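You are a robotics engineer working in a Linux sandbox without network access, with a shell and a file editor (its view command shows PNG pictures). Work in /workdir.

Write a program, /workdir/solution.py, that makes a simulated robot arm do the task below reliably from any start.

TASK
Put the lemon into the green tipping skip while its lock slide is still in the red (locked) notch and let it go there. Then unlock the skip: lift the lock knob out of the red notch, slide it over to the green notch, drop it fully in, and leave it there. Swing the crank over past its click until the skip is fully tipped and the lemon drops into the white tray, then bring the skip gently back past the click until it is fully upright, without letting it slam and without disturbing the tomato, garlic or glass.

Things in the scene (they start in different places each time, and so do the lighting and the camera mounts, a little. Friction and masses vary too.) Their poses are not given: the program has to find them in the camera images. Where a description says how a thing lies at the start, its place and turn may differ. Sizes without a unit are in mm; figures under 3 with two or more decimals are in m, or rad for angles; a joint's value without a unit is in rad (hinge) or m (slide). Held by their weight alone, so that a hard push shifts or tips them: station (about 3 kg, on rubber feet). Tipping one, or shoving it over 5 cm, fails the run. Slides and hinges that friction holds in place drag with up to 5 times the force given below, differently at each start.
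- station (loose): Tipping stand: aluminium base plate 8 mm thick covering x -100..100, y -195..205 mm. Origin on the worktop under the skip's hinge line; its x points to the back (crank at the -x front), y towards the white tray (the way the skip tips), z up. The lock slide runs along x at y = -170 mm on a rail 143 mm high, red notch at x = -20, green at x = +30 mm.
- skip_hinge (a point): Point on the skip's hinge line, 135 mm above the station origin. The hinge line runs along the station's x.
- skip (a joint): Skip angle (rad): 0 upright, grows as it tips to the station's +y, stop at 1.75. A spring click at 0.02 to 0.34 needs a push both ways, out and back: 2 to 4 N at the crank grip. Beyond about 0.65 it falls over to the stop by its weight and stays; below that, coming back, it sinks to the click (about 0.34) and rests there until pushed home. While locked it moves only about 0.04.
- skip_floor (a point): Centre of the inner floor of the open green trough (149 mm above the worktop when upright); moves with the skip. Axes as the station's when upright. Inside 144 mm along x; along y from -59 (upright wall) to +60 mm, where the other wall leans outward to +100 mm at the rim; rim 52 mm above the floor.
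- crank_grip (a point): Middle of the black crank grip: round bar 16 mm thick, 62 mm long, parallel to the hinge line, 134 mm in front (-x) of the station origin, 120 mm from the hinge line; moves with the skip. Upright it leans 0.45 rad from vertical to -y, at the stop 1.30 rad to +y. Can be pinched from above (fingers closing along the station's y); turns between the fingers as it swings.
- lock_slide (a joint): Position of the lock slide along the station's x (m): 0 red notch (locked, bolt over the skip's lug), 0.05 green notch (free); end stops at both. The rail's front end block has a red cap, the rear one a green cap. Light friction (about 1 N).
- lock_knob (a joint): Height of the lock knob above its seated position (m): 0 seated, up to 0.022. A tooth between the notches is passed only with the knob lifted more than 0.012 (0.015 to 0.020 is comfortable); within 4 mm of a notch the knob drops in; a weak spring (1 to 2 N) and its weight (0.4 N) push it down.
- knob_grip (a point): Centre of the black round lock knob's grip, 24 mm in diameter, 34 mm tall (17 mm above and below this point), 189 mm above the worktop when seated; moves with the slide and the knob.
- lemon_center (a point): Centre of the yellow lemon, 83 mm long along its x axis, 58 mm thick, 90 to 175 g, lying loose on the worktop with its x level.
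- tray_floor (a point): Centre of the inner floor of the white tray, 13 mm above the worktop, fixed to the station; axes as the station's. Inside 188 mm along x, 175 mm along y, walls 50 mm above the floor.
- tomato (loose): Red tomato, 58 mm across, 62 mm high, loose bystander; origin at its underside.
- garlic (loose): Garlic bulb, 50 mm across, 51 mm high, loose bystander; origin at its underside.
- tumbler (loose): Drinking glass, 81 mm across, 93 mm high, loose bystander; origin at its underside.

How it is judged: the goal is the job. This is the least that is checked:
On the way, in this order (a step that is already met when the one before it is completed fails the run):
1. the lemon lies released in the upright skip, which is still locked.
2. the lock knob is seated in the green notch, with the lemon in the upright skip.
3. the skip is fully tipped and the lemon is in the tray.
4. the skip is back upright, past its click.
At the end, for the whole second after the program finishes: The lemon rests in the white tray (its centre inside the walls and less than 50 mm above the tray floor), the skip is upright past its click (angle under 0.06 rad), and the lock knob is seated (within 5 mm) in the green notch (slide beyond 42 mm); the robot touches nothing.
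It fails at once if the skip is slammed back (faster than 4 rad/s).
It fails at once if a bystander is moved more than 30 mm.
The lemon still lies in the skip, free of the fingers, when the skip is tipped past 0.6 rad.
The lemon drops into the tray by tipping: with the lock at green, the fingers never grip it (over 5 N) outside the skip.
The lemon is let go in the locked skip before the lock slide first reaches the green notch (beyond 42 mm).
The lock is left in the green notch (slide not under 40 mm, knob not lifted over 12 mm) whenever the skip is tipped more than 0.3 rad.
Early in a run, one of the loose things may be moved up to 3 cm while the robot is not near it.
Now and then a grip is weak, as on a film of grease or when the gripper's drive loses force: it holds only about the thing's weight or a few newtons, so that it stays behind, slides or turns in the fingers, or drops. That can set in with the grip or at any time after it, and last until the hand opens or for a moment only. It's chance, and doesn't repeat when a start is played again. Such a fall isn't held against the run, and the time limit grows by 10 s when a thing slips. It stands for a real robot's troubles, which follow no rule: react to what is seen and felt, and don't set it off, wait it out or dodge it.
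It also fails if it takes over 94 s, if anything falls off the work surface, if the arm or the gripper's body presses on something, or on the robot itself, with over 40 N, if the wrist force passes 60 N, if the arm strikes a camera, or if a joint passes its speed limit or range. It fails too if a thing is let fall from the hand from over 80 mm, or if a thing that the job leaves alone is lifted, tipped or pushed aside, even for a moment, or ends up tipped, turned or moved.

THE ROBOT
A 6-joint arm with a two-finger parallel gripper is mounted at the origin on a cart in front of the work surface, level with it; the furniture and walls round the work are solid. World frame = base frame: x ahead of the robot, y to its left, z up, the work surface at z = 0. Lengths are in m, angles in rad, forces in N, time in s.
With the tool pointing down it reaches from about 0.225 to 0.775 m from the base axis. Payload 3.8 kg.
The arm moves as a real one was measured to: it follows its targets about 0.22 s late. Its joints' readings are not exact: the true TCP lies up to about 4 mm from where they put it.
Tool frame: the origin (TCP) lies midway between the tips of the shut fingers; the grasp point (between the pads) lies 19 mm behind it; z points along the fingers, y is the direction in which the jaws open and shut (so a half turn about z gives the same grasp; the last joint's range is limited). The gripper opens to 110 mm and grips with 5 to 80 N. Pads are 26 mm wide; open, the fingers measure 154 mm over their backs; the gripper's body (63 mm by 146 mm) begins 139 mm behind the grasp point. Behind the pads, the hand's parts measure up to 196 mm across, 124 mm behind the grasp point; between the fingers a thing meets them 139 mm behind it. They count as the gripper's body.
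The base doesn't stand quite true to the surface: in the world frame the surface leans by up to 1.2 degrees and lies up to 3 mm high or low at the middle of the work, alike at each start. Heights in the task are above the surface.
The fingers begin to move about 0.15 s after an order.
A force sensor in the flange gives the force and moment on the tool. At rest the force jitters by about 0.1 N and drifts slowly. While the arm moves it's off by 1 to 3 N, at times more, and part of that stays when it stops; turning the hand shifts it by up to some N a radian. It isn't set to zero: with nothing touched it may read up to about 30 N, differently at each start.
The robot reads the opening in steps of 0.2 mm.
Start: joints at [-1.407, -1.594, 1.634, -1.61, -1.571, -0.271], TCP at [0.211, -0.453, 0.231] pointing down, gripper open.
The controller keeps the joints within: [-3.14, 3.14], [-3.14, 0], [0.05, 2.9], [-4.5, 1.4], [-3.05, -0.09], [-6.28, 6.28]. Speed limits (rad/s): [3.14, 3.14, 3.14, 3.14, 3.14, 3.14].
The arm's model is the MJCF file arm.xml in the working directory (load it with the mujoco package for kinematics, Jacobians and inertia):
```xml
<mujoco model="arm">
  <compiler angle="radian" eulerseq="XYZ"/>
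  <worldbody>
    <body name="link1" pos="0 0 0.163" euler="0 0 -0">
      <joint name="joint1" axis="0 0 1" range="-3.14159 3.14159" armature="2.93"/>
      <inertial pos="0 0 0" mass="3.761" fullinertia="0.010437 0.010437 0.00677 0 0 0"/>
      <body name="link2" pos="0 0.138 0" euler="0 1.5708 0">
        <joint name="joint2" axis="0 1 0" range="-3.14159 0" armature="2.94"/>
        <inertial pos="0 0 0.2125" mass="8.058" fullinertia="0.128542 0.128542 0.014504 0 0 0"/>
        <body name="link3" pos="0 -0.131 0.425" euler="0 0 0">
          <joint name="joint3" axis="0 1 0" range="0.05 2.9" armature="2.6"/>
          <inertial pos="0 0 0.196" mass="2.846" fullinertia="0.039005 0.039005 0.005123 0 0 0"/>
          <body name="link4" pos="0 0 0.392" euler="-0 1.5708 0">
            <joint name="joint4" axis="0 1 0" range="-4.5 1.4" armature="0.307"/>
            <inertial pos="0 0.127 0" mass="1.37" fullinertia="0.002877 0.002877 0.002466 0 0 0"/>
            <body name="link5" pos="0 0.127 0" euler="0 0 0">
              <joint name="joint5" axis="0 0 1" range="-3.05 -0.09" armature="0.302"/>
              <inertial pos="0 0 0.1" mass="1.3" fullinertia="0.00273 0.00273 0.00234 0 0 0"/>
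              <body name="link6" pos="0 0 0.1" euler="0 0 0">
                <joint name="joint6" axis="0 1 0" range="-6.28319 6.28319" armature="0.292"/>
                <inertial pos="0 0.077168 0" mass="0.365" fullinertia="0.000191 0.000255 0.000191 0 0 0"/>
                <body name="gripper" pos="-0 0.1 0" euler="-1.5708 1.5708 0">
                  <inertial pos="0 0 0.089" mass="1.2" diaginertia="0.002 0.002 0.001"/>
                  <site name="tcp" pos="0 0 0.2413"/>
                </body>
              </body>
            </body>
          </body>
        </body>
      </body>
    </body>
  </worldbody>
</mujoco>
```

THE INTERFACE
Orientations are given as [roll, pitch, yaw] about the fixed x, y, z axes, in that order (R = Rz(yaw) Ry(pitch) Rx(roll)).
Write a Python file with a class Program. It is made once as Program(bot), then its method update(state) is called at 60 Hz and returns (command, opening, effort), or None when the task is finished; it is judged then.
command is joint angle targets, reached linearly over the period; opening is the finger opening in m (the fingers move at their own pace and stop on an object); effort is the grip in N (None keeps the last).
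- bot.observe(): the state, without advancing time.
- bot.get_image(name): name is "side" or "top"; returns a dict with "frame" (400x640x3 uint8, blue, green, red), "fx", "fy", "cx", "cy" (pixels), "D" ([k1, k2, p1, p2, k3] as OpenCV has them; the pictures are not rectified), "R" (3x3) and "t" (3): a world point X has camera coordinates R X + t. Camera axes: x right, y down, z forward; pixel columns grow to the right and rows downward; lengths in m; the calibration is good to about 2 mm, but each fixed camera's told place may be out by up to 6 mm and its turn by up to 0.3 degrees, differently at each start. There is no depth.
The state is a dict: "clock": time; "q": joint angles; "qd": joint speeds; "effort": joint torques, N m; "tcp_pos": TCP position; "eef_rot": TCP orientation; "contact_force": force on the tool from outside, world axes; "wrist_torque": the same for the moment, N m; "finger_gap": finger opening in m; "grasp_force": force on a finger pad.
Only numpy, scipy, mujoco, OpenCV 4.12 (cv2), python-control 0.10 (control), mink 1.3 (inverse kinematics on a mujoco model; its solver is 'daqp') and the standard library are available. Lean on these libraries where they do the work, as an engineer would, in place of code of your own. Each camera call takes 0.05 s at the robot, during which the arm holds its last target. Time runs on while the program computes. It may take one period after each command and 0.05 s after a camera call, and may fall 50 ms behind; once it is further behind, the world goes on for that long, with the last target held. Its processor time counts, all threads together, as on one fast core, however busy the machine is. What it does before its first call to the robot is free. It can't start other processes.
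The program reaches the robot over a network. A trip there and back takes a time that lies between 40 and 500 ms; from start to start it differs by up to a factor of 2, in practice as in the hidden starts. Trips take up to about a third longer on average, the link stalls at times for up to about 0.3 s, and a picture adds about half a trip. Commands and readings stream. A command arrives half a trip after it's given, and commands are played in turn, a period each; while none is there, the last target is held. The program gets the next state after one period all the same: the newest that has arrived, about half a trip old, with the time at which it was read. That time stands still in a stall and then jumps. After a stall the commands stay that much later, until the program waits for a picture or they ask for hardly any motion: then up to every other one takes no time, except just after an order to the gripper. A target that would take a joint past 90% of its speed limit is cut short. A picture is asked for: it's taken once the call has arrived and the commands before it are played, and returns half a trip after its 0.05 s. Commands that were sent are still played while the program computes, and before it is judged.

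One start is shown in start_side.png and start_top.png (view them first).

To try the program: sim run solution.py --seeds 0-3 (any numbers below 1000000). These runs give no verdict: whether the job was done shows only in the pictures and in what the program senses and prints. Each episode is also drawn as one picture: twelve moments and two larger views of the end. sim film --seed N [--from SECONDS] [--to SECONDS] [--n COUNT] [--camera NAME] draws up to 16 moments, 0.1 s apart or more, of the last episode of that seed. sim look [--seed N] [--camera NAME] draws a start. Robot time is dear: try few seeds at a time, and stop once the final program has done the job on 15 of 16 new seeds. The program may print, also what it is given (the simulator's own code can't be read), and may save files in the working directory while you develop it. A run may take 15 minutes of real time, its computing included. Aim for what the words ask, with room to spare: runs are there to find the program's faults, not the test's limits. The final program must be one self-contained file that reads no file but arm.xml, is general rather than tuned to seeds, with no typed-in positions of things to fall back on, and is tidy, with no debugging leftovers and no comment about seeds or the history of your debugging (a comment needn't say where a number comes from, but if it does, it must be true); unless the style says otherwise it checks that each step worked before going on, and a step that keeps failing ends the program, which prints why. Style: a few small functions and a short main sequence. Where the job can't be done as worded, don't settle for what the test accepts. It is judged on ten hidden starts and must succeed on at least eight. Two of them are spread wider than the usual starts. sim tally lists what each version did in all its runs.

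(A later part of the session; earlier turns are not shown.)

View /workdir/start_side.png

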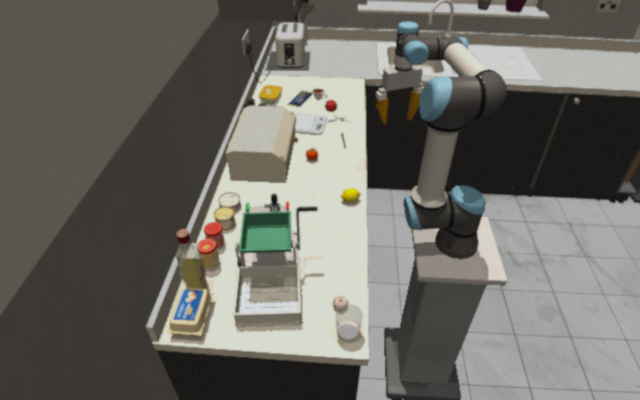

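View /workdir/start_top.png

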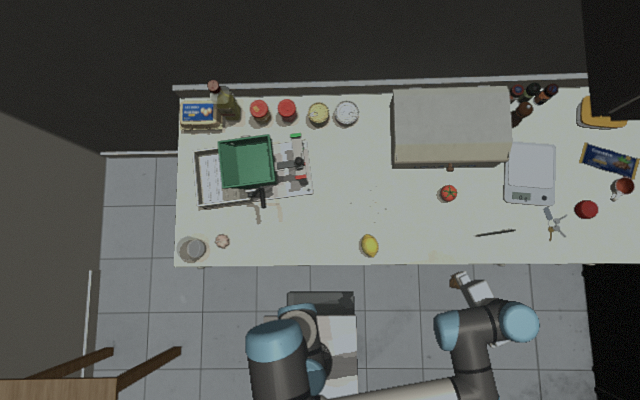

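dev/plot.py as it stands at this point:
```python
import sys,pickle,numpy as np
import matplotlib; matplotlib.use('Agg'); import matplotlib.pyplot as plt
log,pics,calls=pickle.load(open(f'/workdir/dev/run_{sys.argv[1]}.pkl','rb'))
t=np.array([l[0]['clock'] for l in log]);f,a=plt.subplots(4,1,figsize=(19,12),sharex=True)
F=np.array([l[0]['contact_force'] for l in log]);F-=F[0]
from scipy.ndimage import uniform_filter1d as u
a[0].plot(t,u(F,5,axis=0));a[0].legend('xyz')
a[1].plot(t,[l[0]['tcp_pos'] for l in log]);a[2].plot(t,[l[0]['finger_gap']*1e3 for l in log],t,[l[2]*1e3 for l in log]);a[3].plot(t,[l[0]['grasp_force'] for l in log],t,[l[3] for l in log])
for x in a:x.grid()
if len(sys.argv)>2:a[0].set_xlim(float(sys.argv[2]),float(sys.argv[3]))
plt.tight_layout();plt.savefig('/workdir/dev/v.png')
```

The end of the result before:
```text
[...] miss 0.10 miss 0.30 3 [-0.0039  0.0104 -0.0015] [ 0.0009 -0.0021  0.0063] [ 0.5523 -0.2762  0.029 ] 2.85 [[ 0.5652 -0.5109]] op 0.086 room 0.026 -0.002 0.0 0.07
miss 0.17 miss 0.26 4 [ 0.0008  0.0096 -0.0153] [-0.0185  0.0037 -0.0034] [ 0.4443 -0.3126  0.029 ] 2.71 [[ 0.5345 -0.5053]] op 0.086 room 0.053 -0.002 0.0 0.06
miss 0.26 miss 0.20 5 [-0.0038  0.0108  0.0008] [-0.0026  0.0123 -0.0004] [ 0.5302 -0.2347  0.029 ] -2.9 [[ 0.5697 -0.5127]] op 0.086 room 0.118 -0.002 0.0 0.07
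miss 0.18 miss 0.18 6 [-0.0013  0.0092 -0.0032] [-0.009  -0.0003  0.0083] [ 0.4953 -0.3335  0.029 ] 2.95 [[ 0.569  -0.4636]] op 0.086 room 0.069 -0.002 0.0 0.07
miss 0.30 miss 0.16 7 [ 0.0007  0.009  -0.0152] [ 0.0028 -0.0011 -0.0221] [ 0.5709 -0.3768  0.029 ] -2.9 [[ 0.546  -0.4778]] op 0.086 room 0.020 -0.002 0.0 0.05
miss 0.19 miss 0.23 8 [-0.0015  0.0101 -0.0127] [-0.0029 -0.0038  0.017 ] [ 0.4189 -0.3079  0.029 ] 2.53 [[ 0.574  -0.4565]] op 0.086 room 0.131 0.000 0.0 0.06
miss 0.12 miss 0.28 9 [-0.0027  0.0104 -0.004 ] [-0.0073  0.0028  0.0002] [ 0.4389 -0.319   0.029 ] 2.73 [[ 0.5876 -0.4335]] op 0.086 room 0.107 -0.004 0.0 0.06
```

```bash
cd /workdir; sim run dev/wrap.py --seeds 0; python dev/plot.py 0
```

View /workdir/dev/v.png

```text
seed 0: ran (76.05 s, 0.08 s of it while the program computed)
  peaks (forces smoothed over 0.04 s; joint_speed as a share of its limit): {'wrist_N': 18.85, 'joint_speed': 0.54}
  printed:
    something moved; looking again
    the knob is not in the green notch; trying again
    out True
    angle 1.75 True
    angle 1.7000000000000002 True -0.006
    saved 0
    1.8 finger_shift [0.8645 2.1004]; 1.8 fit_station [ 0.6579  0.0315 -0.2151]; 1.8 fit_station [ 0.6522  0.0331 -0.2037]; 1.8 find_lemon [ 0.513  -0.2788  0.029 ]; 1.8 find_tomatoes [[ 0.577  -0.4215  0.03    0.03  ]]; 4.7 has_moved True; 7.6 finger_shift [0.9816 1.9753]; 7.6 fit_station [ 0.6579  0.0315 -0.2163]; 7.6 fit_station [ 0.6526  0.0339 -0.204 ]; 7.6 find_lemon [ 0.5221 -0.2662  0.029 ]; 7.6 find_tomatoes [[ 0.5767 -0.4219  0.03    0.03  ]]; 10.5 has_moved False; 10.5 has_moved False; 18.7 fit_station [ 0.6528  0.035  -0.2066]; 25.7 shows_lemon True; 25.7 knob_slide -0.002; 43.2 knob_slide 0.044; 43.2 knob_slide 0.044; 55.6 knob_slide 0.048; 66.0 skip_angle 1.75; 66.0 shows_lemon True; 74.3 skip_angle 1.7; 74.3 shows_lemon True; 74.3 knob_slide -0.006
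seed 0 drawn, picture: /workdir/pics/film_12_0.png
1 run
```

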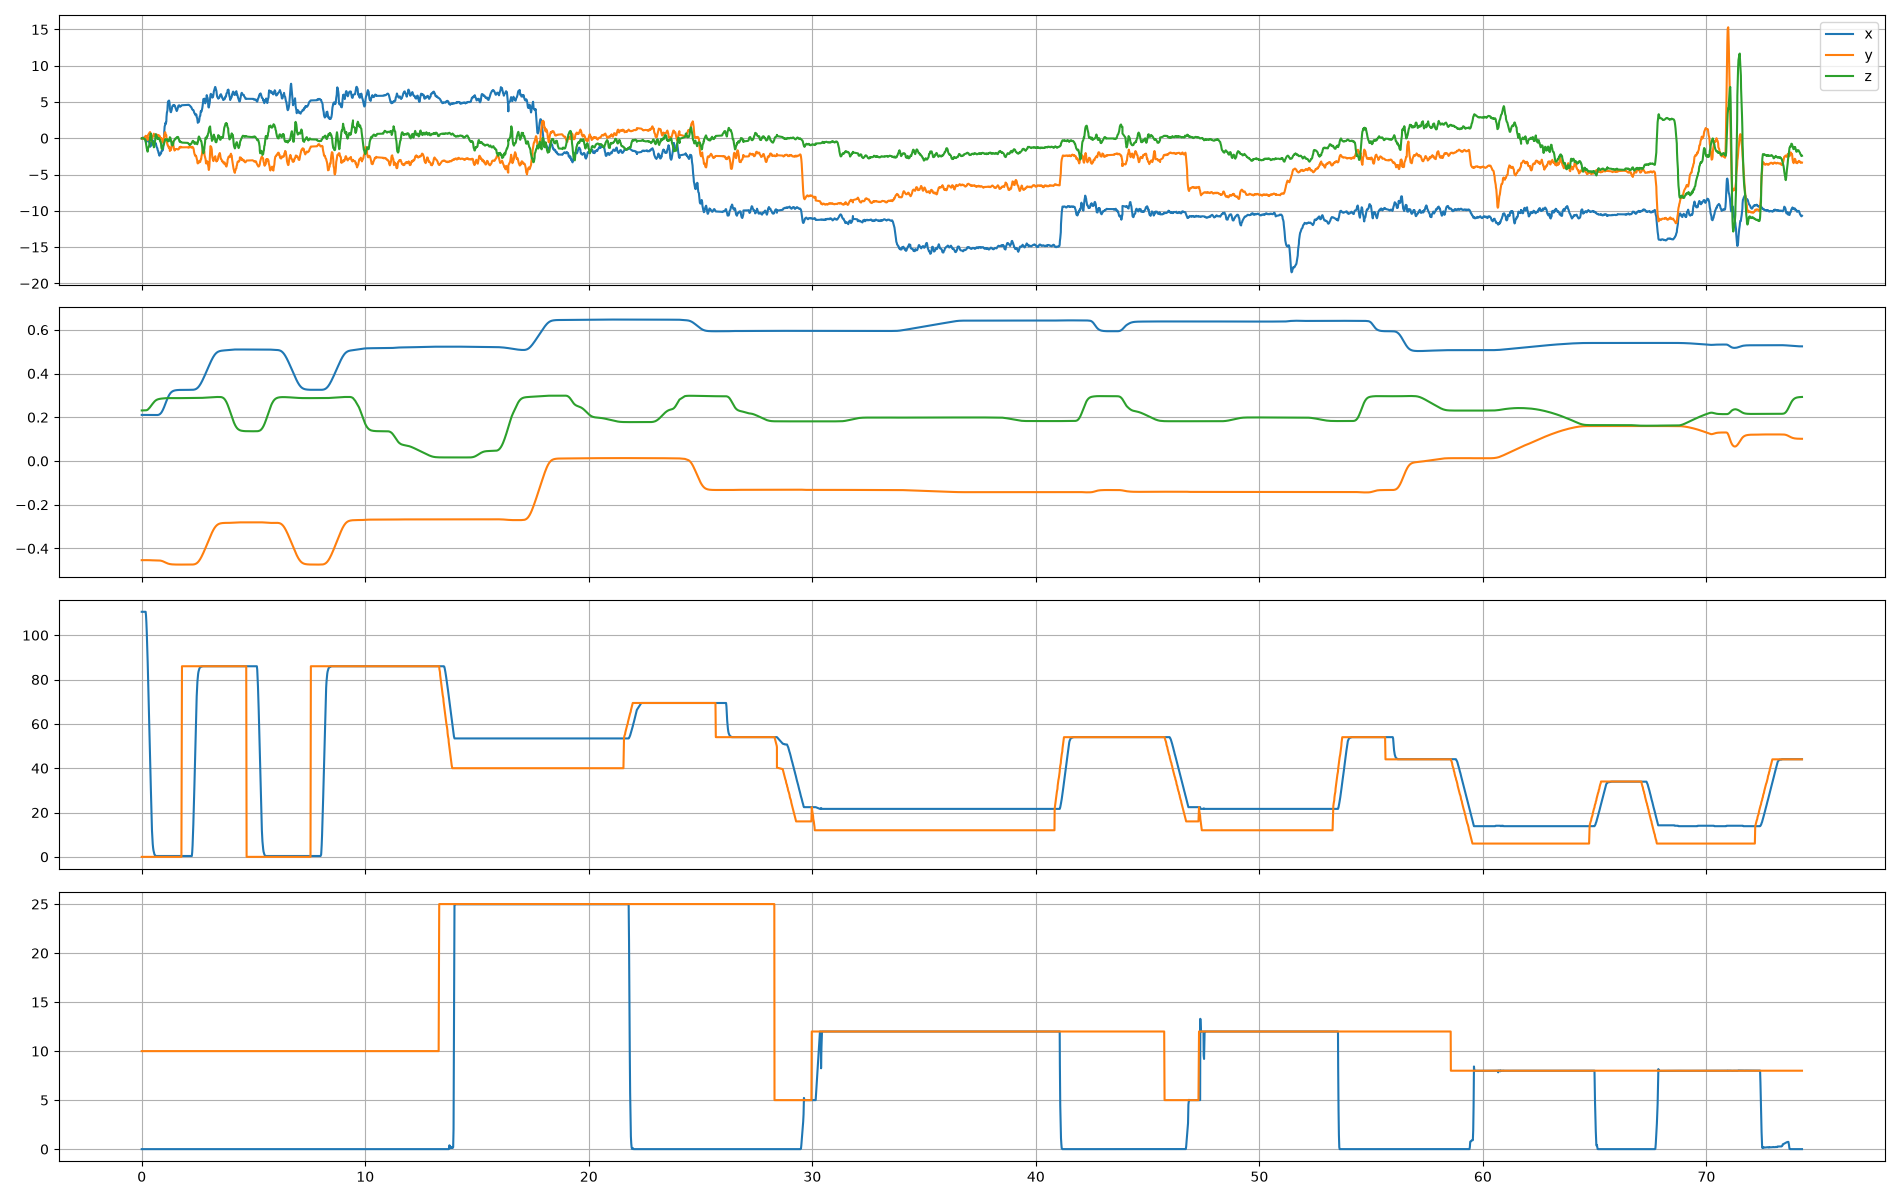

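```bash
cd /workdir; python - <<'E'
import pickle,numpy as np,cv2
np.set_printoptions(precision=1,suppress=True,linewidth=200)
log,pics,calls=pickle.load(open('dev/run_0.pkl','rb'))
from scipy.spatial.transform import Rotation as R
Ri=R.from_euler('z',0.212)
for a,b,step in((29.3,30.6,6),(33.2,37.4,12),(50.6,52.4,4),(59.3,65.5,10),(67.6,70.8,8)):
    L=[l for l in log if a<l[0]['clock']<b];f0=L[0][0]['contact_force'];p0=L[0][0]['tcp_pos'];print()
    for l in L[::step]: s=l[0];print('%.2f'%s['clock'],Ri.apply(s['tcp_pos']-p0)*1e3,Ri.apply(s['contact_force']-f0),'%.1f %.1f'%(s['finger_gap']*1e3,s['grasp_force']))
T=[cv2.resize(i['frame'][120:300,200:380] if n=='side' else i['frame'][90:270,180:360],None,fx=2.6,fy=2.6,interpolation=cv2.INTER_CUBIC) for n,s,i in pics[8:]]
T+=[T[0]*0]*(12-len(T));cv2.imwrite('dev/v.png',np.vstack([np.hstack(T[i:i+4]) for i in(0,4,8)]))
E
```

View /workdir/dev/v.png

View /workdir/pics/film_12_0.png

```text

29.31 [0. 0. 0.] [0. 0. 0.] 34.5 0.0
29.41 [-0.  0.  0.] [ 0.1 -0.4  0.2] 30.6 0.0
29.51 [-0.  0.  0.] [-0.4 -0.5 -0.3] 26.7 0.4
29.61 [ 0.  -0.7  0.1] [-0.8 -6.3 -1.3] 22.8 3.6
29.71 [ 0.  -0.9  0.1] [-0.1 -6.1 -0.9] 22.4 5.0
29.82 [ 0.  -0.9  0.1] [-0.4 -5.7 -0.9] 22.4 5.0
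29.91 [-0.  -0.9  0.1] [-0.2 -5.9 -1.3] 22.4 5.0
30.01 [ 0.  -0.9  0.1] [-0.1 -6.  -0.9] 22.4 5.0
30.11 [ 0.  -0.9  0.1] [-0.1 -6.3 -1.2] 22.4 5.0
30.15 [ 0.  -0.9  0.1] [-0.3 -6.3 -0.9] 22.4 5.0
30.15 [ 0.  -0.9  0.1] [-0.3 -6.3 -0.9] 22.4 5.0
30.41 [ 0.  -1.   0.1] [-0.1 -7.  -0.8] 21.8 10.3
30.51 [-0. -1.  0.] [-0.3 -7.1 -1. ] 21.6 12.0

33.21 [0. 0. 0.] [0. 0. 0.] 21.6 12.0
33.41 [-0.  0. -0.] [ 0.3 -0.2 -0.2] 21.6 12.0
33.61 [ 0.  0. -0.] [-0.2 -0.3  0.2] 21.6 12.0
33.82 [ 0.7  0.1 -0.2] [-3.4  0.1  0.4] 21.6 12.0
34.01 [ 3.1  0.1 -0.2] [-3.9 -0.2  0.3] 21.6 12.0
34.22 [ 6.7  0.1 -0.1] [-4.7 -0.2 -0.5] 21.6 12.0
34.41 [10.1  0.1 -0.1] [-3.6  0.1  0.1] 21.6 12.0
34.61 [13.7  0.1 -0. ] [-4.4  0.3  0.1] 21.6 12.0
34.81 [17.3  0.1  0. ] [-3.7  0.7  0.5] 21.6 12.0
35.01 [20.9  0.1  0. ] [-4.   0.8 -0.8] 21.6 12.0
35.22 [24.7  0.1  0.1] [-4.7  0.3 -0.1] 21.6 12.0
35.41 [28.1  0.1  0.1] [-4.2  0.2 -0.3] 21.6 12.0
35.61 [31.7  0.1  0.2] [-4.4  0.2  0.1] 21.6 12.0
35.81 [35.3  0.1  0.2] [-4.5  1.3  0.1] 21.6 12.0
36.02 [39.1  0.1  0.3] [-4.1  0.5  1.1] 21.6 12.0
36.21 [42.5  0.1  0.3] [-3.8  0.4 -0.2] 21.6 12.0
36.41 [45.9  0.1  0.4] [-4.8  1.4 -0.8] 21.6 12.0
36.61 [47.9  0.1  0.4] [-4.3  1.3 -0. ] 21.6 12.0
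36.81 [48.4  0.1  0.4] [-4.4  0.8  0.2] 21.6 12.0
37.01 [48.5  0.1  0.4] [-4.1  1.3  0.2] 21.6 12.0
37.21 [48.5  0.1  0.4] [-4.   1.1  0.1] 21.6 12.0

50.61 [0. 0. 0.] [0. 0. 0.] 21.6 12.0
50.68 [ 0.  0. -0.] [0.3 0.3 0.1] 21.6 12.0
50.73 [ 0.  0. -0.] [-0.3 -0.1  0. ] 21.6 12.0
50.73 [ 0.  0. -0.] [-0.3 -0.1  0. ] 21.6 12.0
50.88 [0. 0. 0.] [-0.3  0.2  0.2] 21.6 12.0
50.94 [-0.  0. -0.] [ 0.  -0.1  0. ] 21.6 12.0
51.01 [0. 0. 0.] [-0.1  0.1  0.3] 21.6 12.0
51.08 [ 0.1  0.  -0. ] [-1.1 -0.1 -0.3] 21.6 12.0
51.14 [ 0.3  0.1 -0.1] [-3.4  0.1 -0.2] 21.6 12.0
51.22 [ 0.8  0.1 -0.1] [-4.1  0.6  0.4] 21.6 12.0
51.27 [ 1.5  0.1 -0.2] [-4.8  0.9  0.4] 21.6 12.0
51.34 [ 2.4  0.1 -0.1] [-4.2  0.9  0.1] 21.6 12.0
51.41 [ 2.9  0.1 -0.3] [-7.8  0.8 -0.3] 21.6 12.0
51.48 [ 3.3  0.1 -0.4] [-8.2  1.5  0.1] 21.6 12.0
51.55 [ 3.7  0.2 -0.4] [-8.1  1.8  0.5] 21.6 12.0
51.62 [ 3.8  0.2 -0.4] [-7.7  2.   0.7] 21.6 12.0
51.67 [ 3.8  0.1 -0.4] [-7.2  1.8  0.5] 21.6 12.0
51.74 [ 3.5  0.  -0.5] [-5.1  2.1  0.3] 21.6 12.0
51.81 [ 3.3 -0.1 -0.5] [-3.2  2.7  0.4] 21.6 12.0
51.88 [ 3.2 -0.1 -0.6] [-2.8  3.   0.4] 21.6 12.0
51.94 [ 3.1 -0.1 -0.6] [-2.4  2.8 -0. ] 21.6 12.0
52.02 [ 3.  -0.2 -0.6] [-2.   2.7  0.4] 21.6 12.0
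52.08 [ 3.  -0.2 -0.7] [-2.   3.2  0.1] 21.6 12.0
52.15 [ 3.  -0.2 -0.9] [-1.9  3.   0.1] 21.6 12.0
52.21 [ 3.  -0.2 -1.1] [-1.9  3.4 -0.3] 21.6 12.0
52.27 [ 3.  -0.1 -1.6] [-1.9  3.2 -0.3] 21.6 12.0
52.34 [ 3.  -0.1 -2.4] [-2.2  3.4  0.3] 21.6 12.0

59.33 [0. 0. 0.] [0. 0. 0.] 24.6 0.0
59.48 [ 0.  -0.2 -0. ] [-0.5 -1.7  0.3] 18.3 0.8
59.65 [ 0.  -0.3  0.1] [-0.9 -2.3  1.9] 13.8 8.0
59.82 [ 0.  -0.3  0.1] [-1.1 -2.2  1.4] 13.8 8.0
59.98 [ 0.1 -0.3  0.1] [-0.9 -2.1  1.6] 13.8 8.0
60.16 [ 0.  -0.3  0.1] [-0.4 -2.3  1.4] 13.8 8.0
60.32 [ 0.1 -0.2  0.1] [-0.9 -2.   1.5] 13.8 8.0
60.48 [0.  0.4 0.4] [-0.8 -2.7  1.3] 13.8 8.0
60.65 [0.  3.1 1.8] [-0.7 -8.3  0.3] 14.0 8.0
60.82 [0.  9.1 4.3] [-0.8 -4.2  1.7] 13.8 8.0
60.98 [-0.1 16.6  6.9] [ 0.4 -3.9  2.6] 13.8 8.0
61.15 [-0.1 24.6  9. ] [-0.3 -1.8  0.1] 13.8 8.0
61.32 [-0.1 32.6 10.4] [ 0.1 -2.2  0.2] 13.8 8.0
61.48 [-0.1 40.8 11.4] [-0.2 -2.6 -0.4] 13.8 8.0
61.65 [-0.1 49.  11.7] [-0.8 -3.  -0.2] 13.8 8.0
61.82 [-0.1 57.3 11.3] [-0.8 -1.6 -1.6] 13.8 8.0
61.98 [-0.1 64.3 10.5] [-0.3 -1.3 -2.7] 13.8 8.0
62.15 [-0.  71.7  9.1] [-0.1 -3.2 -2.2] 13.8 8.0
62.32 [ 0.  79.5  6.9] [-0.5 -2.2 -2.2] 13.8 8.0
62.48 [ 0.  87.3  4.2] [-0.6 -2.3 -1.8] 13.8 8.0
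62.66 [ 0.1 95.2  0.6] [ 0.8 -2.1 -1.8] 13.8 8.0
62.82 [  0.2 102.   -3.1] [ 0.6 -1.3 -2.3] 13.8 8.0
62.99 [  0.2 109.3  -7.8] [-0.6 -1.8 -3.9] 13.8 8.0
63.15 [  0.3 115.6 -12.6] [-0.9 -2.  -3.2] 13.8 8.0
63.33 [  0.4 122.  -18.5] [-0.4 -2.2 -4.6] 13.8 8.0
63.48 [  0.5 127.4 -24.2] [-0.4 -0.8 -3.5] 13.8 8.0
63.65 [  0.6 132.7 -30.6] [ 0.5 -2.2 -5. ] 13.8 8.0
63.82 [  0.7 137.4 -37.4] [ 0.4 -1.5 -4.8] 13.8 8.0
63.98 [  0.8 141.6 -44.6] [-1.2 -2.5 -4.9] 13.8 8.0
64.15 [  0.9 145.1 -52.1] [-0.8 -1.7 -4.2] 13.8 8.0
64.33 [  1.  148.1 -59.6] [-0.8 -3.  -5. ] 13.8 8.0
64.48 [  1.  149.7 -64.1] [-0.1 -2.6 -6.5] 13.8 8.0
64.66 [  1.1 150.3 -66. ] [ 0.1 -2.9 -5.6] 13.8 8.0
64.82 [  1.1 150.4 -66.4] [ 0.2 -3.1 -5.9] 13.8 8.0
64.99 [  1.1 150.5 -66.5] [-0.2 -3.  -6.1] 13.8 8.0
65.15 [  1.1 150.5 -66.6] [-0.3 -3.  -5.6] 18.5 0.0
65.32 [  1.1 150.5 -66.5] [-0.1 -2.6 -5.7] 25.0 0.0
65.48 [  1.1 150.5 -66.5] [-0.3 -3.  -5.8] 31.6 0.0

67.62 [0. 0. 0.] [0. 0. 0.] 23.2 0.0
67.76 [ 0.  -0.1  0.1] [-0.4 -2.9  1.8] 17.6 1.5
67.89 [ 0.1 -0.8  0.6] [-2.4 -7.2  6.1] 14.2 8.0
68.02 [ 0.1 -0.8  0.6] [-2.4 -7.   6. ] 14.2 8.0
68.16 [ 0.1 -0.8  0.6] [-2.2 -7.   6.3] 14.2 8.0
68.28 [ 0.1 -0.8  0.6] [-2.3 -7.1  6.2] 14.2 8.0
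68.42 [ 0.1 -0.8  0.6] [-2.3 -6.9  6.3] 14.2 8.0
68.55 [ 0.1 -0.8  0.6] [-2.4 -7.5  6.1] 14.2 8.0
68.68 [ 0.1 -0.8  0.8] [-1.1 -7.   2. ] 14.0 8.0
68.82 [-0. -1.  2.] [ 0.5 -4.2 -4.6] 13.8 8.0
68.95 [-0.2 -2.2  6. ] [ 0.1 -3.2 -4.8] 13.8 8.0
69.09 [-0.2 -4.3 12.2] [-0.7 -1.9 -4.2] 13.8 8.0
69.22 [-0.3 -6.8 18.3] [ 0.7 -1.7 -4. ] 13.8 8.0
69.35 [ -0.4 -10.   24.8] [-1.2  0.1 -4.1] 13.8 8.0
69.49 [ -0.5 -13.8  31.6] [ 0.6  3.  -3.7] 13.8 8.0
69.62 [ -0.6 -17.6  37.3] [ 0.1  3.  -1.8] 14.0 8.0
69.76 [ -0.7 -22.3  43.6] [-0.1  3.9  0.4] 14.0 8.0
69.88 [ -0.7 -26.8  48.7] [0.5 5.2 2.2] 14.0 8.0
70.02 [ -0.8 -32.1  53.9] [0.6 5.8 0.5] 14.0 8.0
70.15 [ -0.8 -37.5  58.5] [-0.5  4.2  1. ] 14.0 8.0
70.28 [ -0.8 -37.9  58.8] [-1.6  2.2  3.1] 14.0 8.0
70.42 [ -0.8 -33.7  55.3] [-0.6  4.8  1.7] 13.8 8.0
70.56 [ -0.8 -31.6  53.6] [0.4 3.4 1.3] 13.8 8.0
70.68 [ -0.8 -31.1  53.1] [-0.2  2.1  1.2] 13.8 8.0
```

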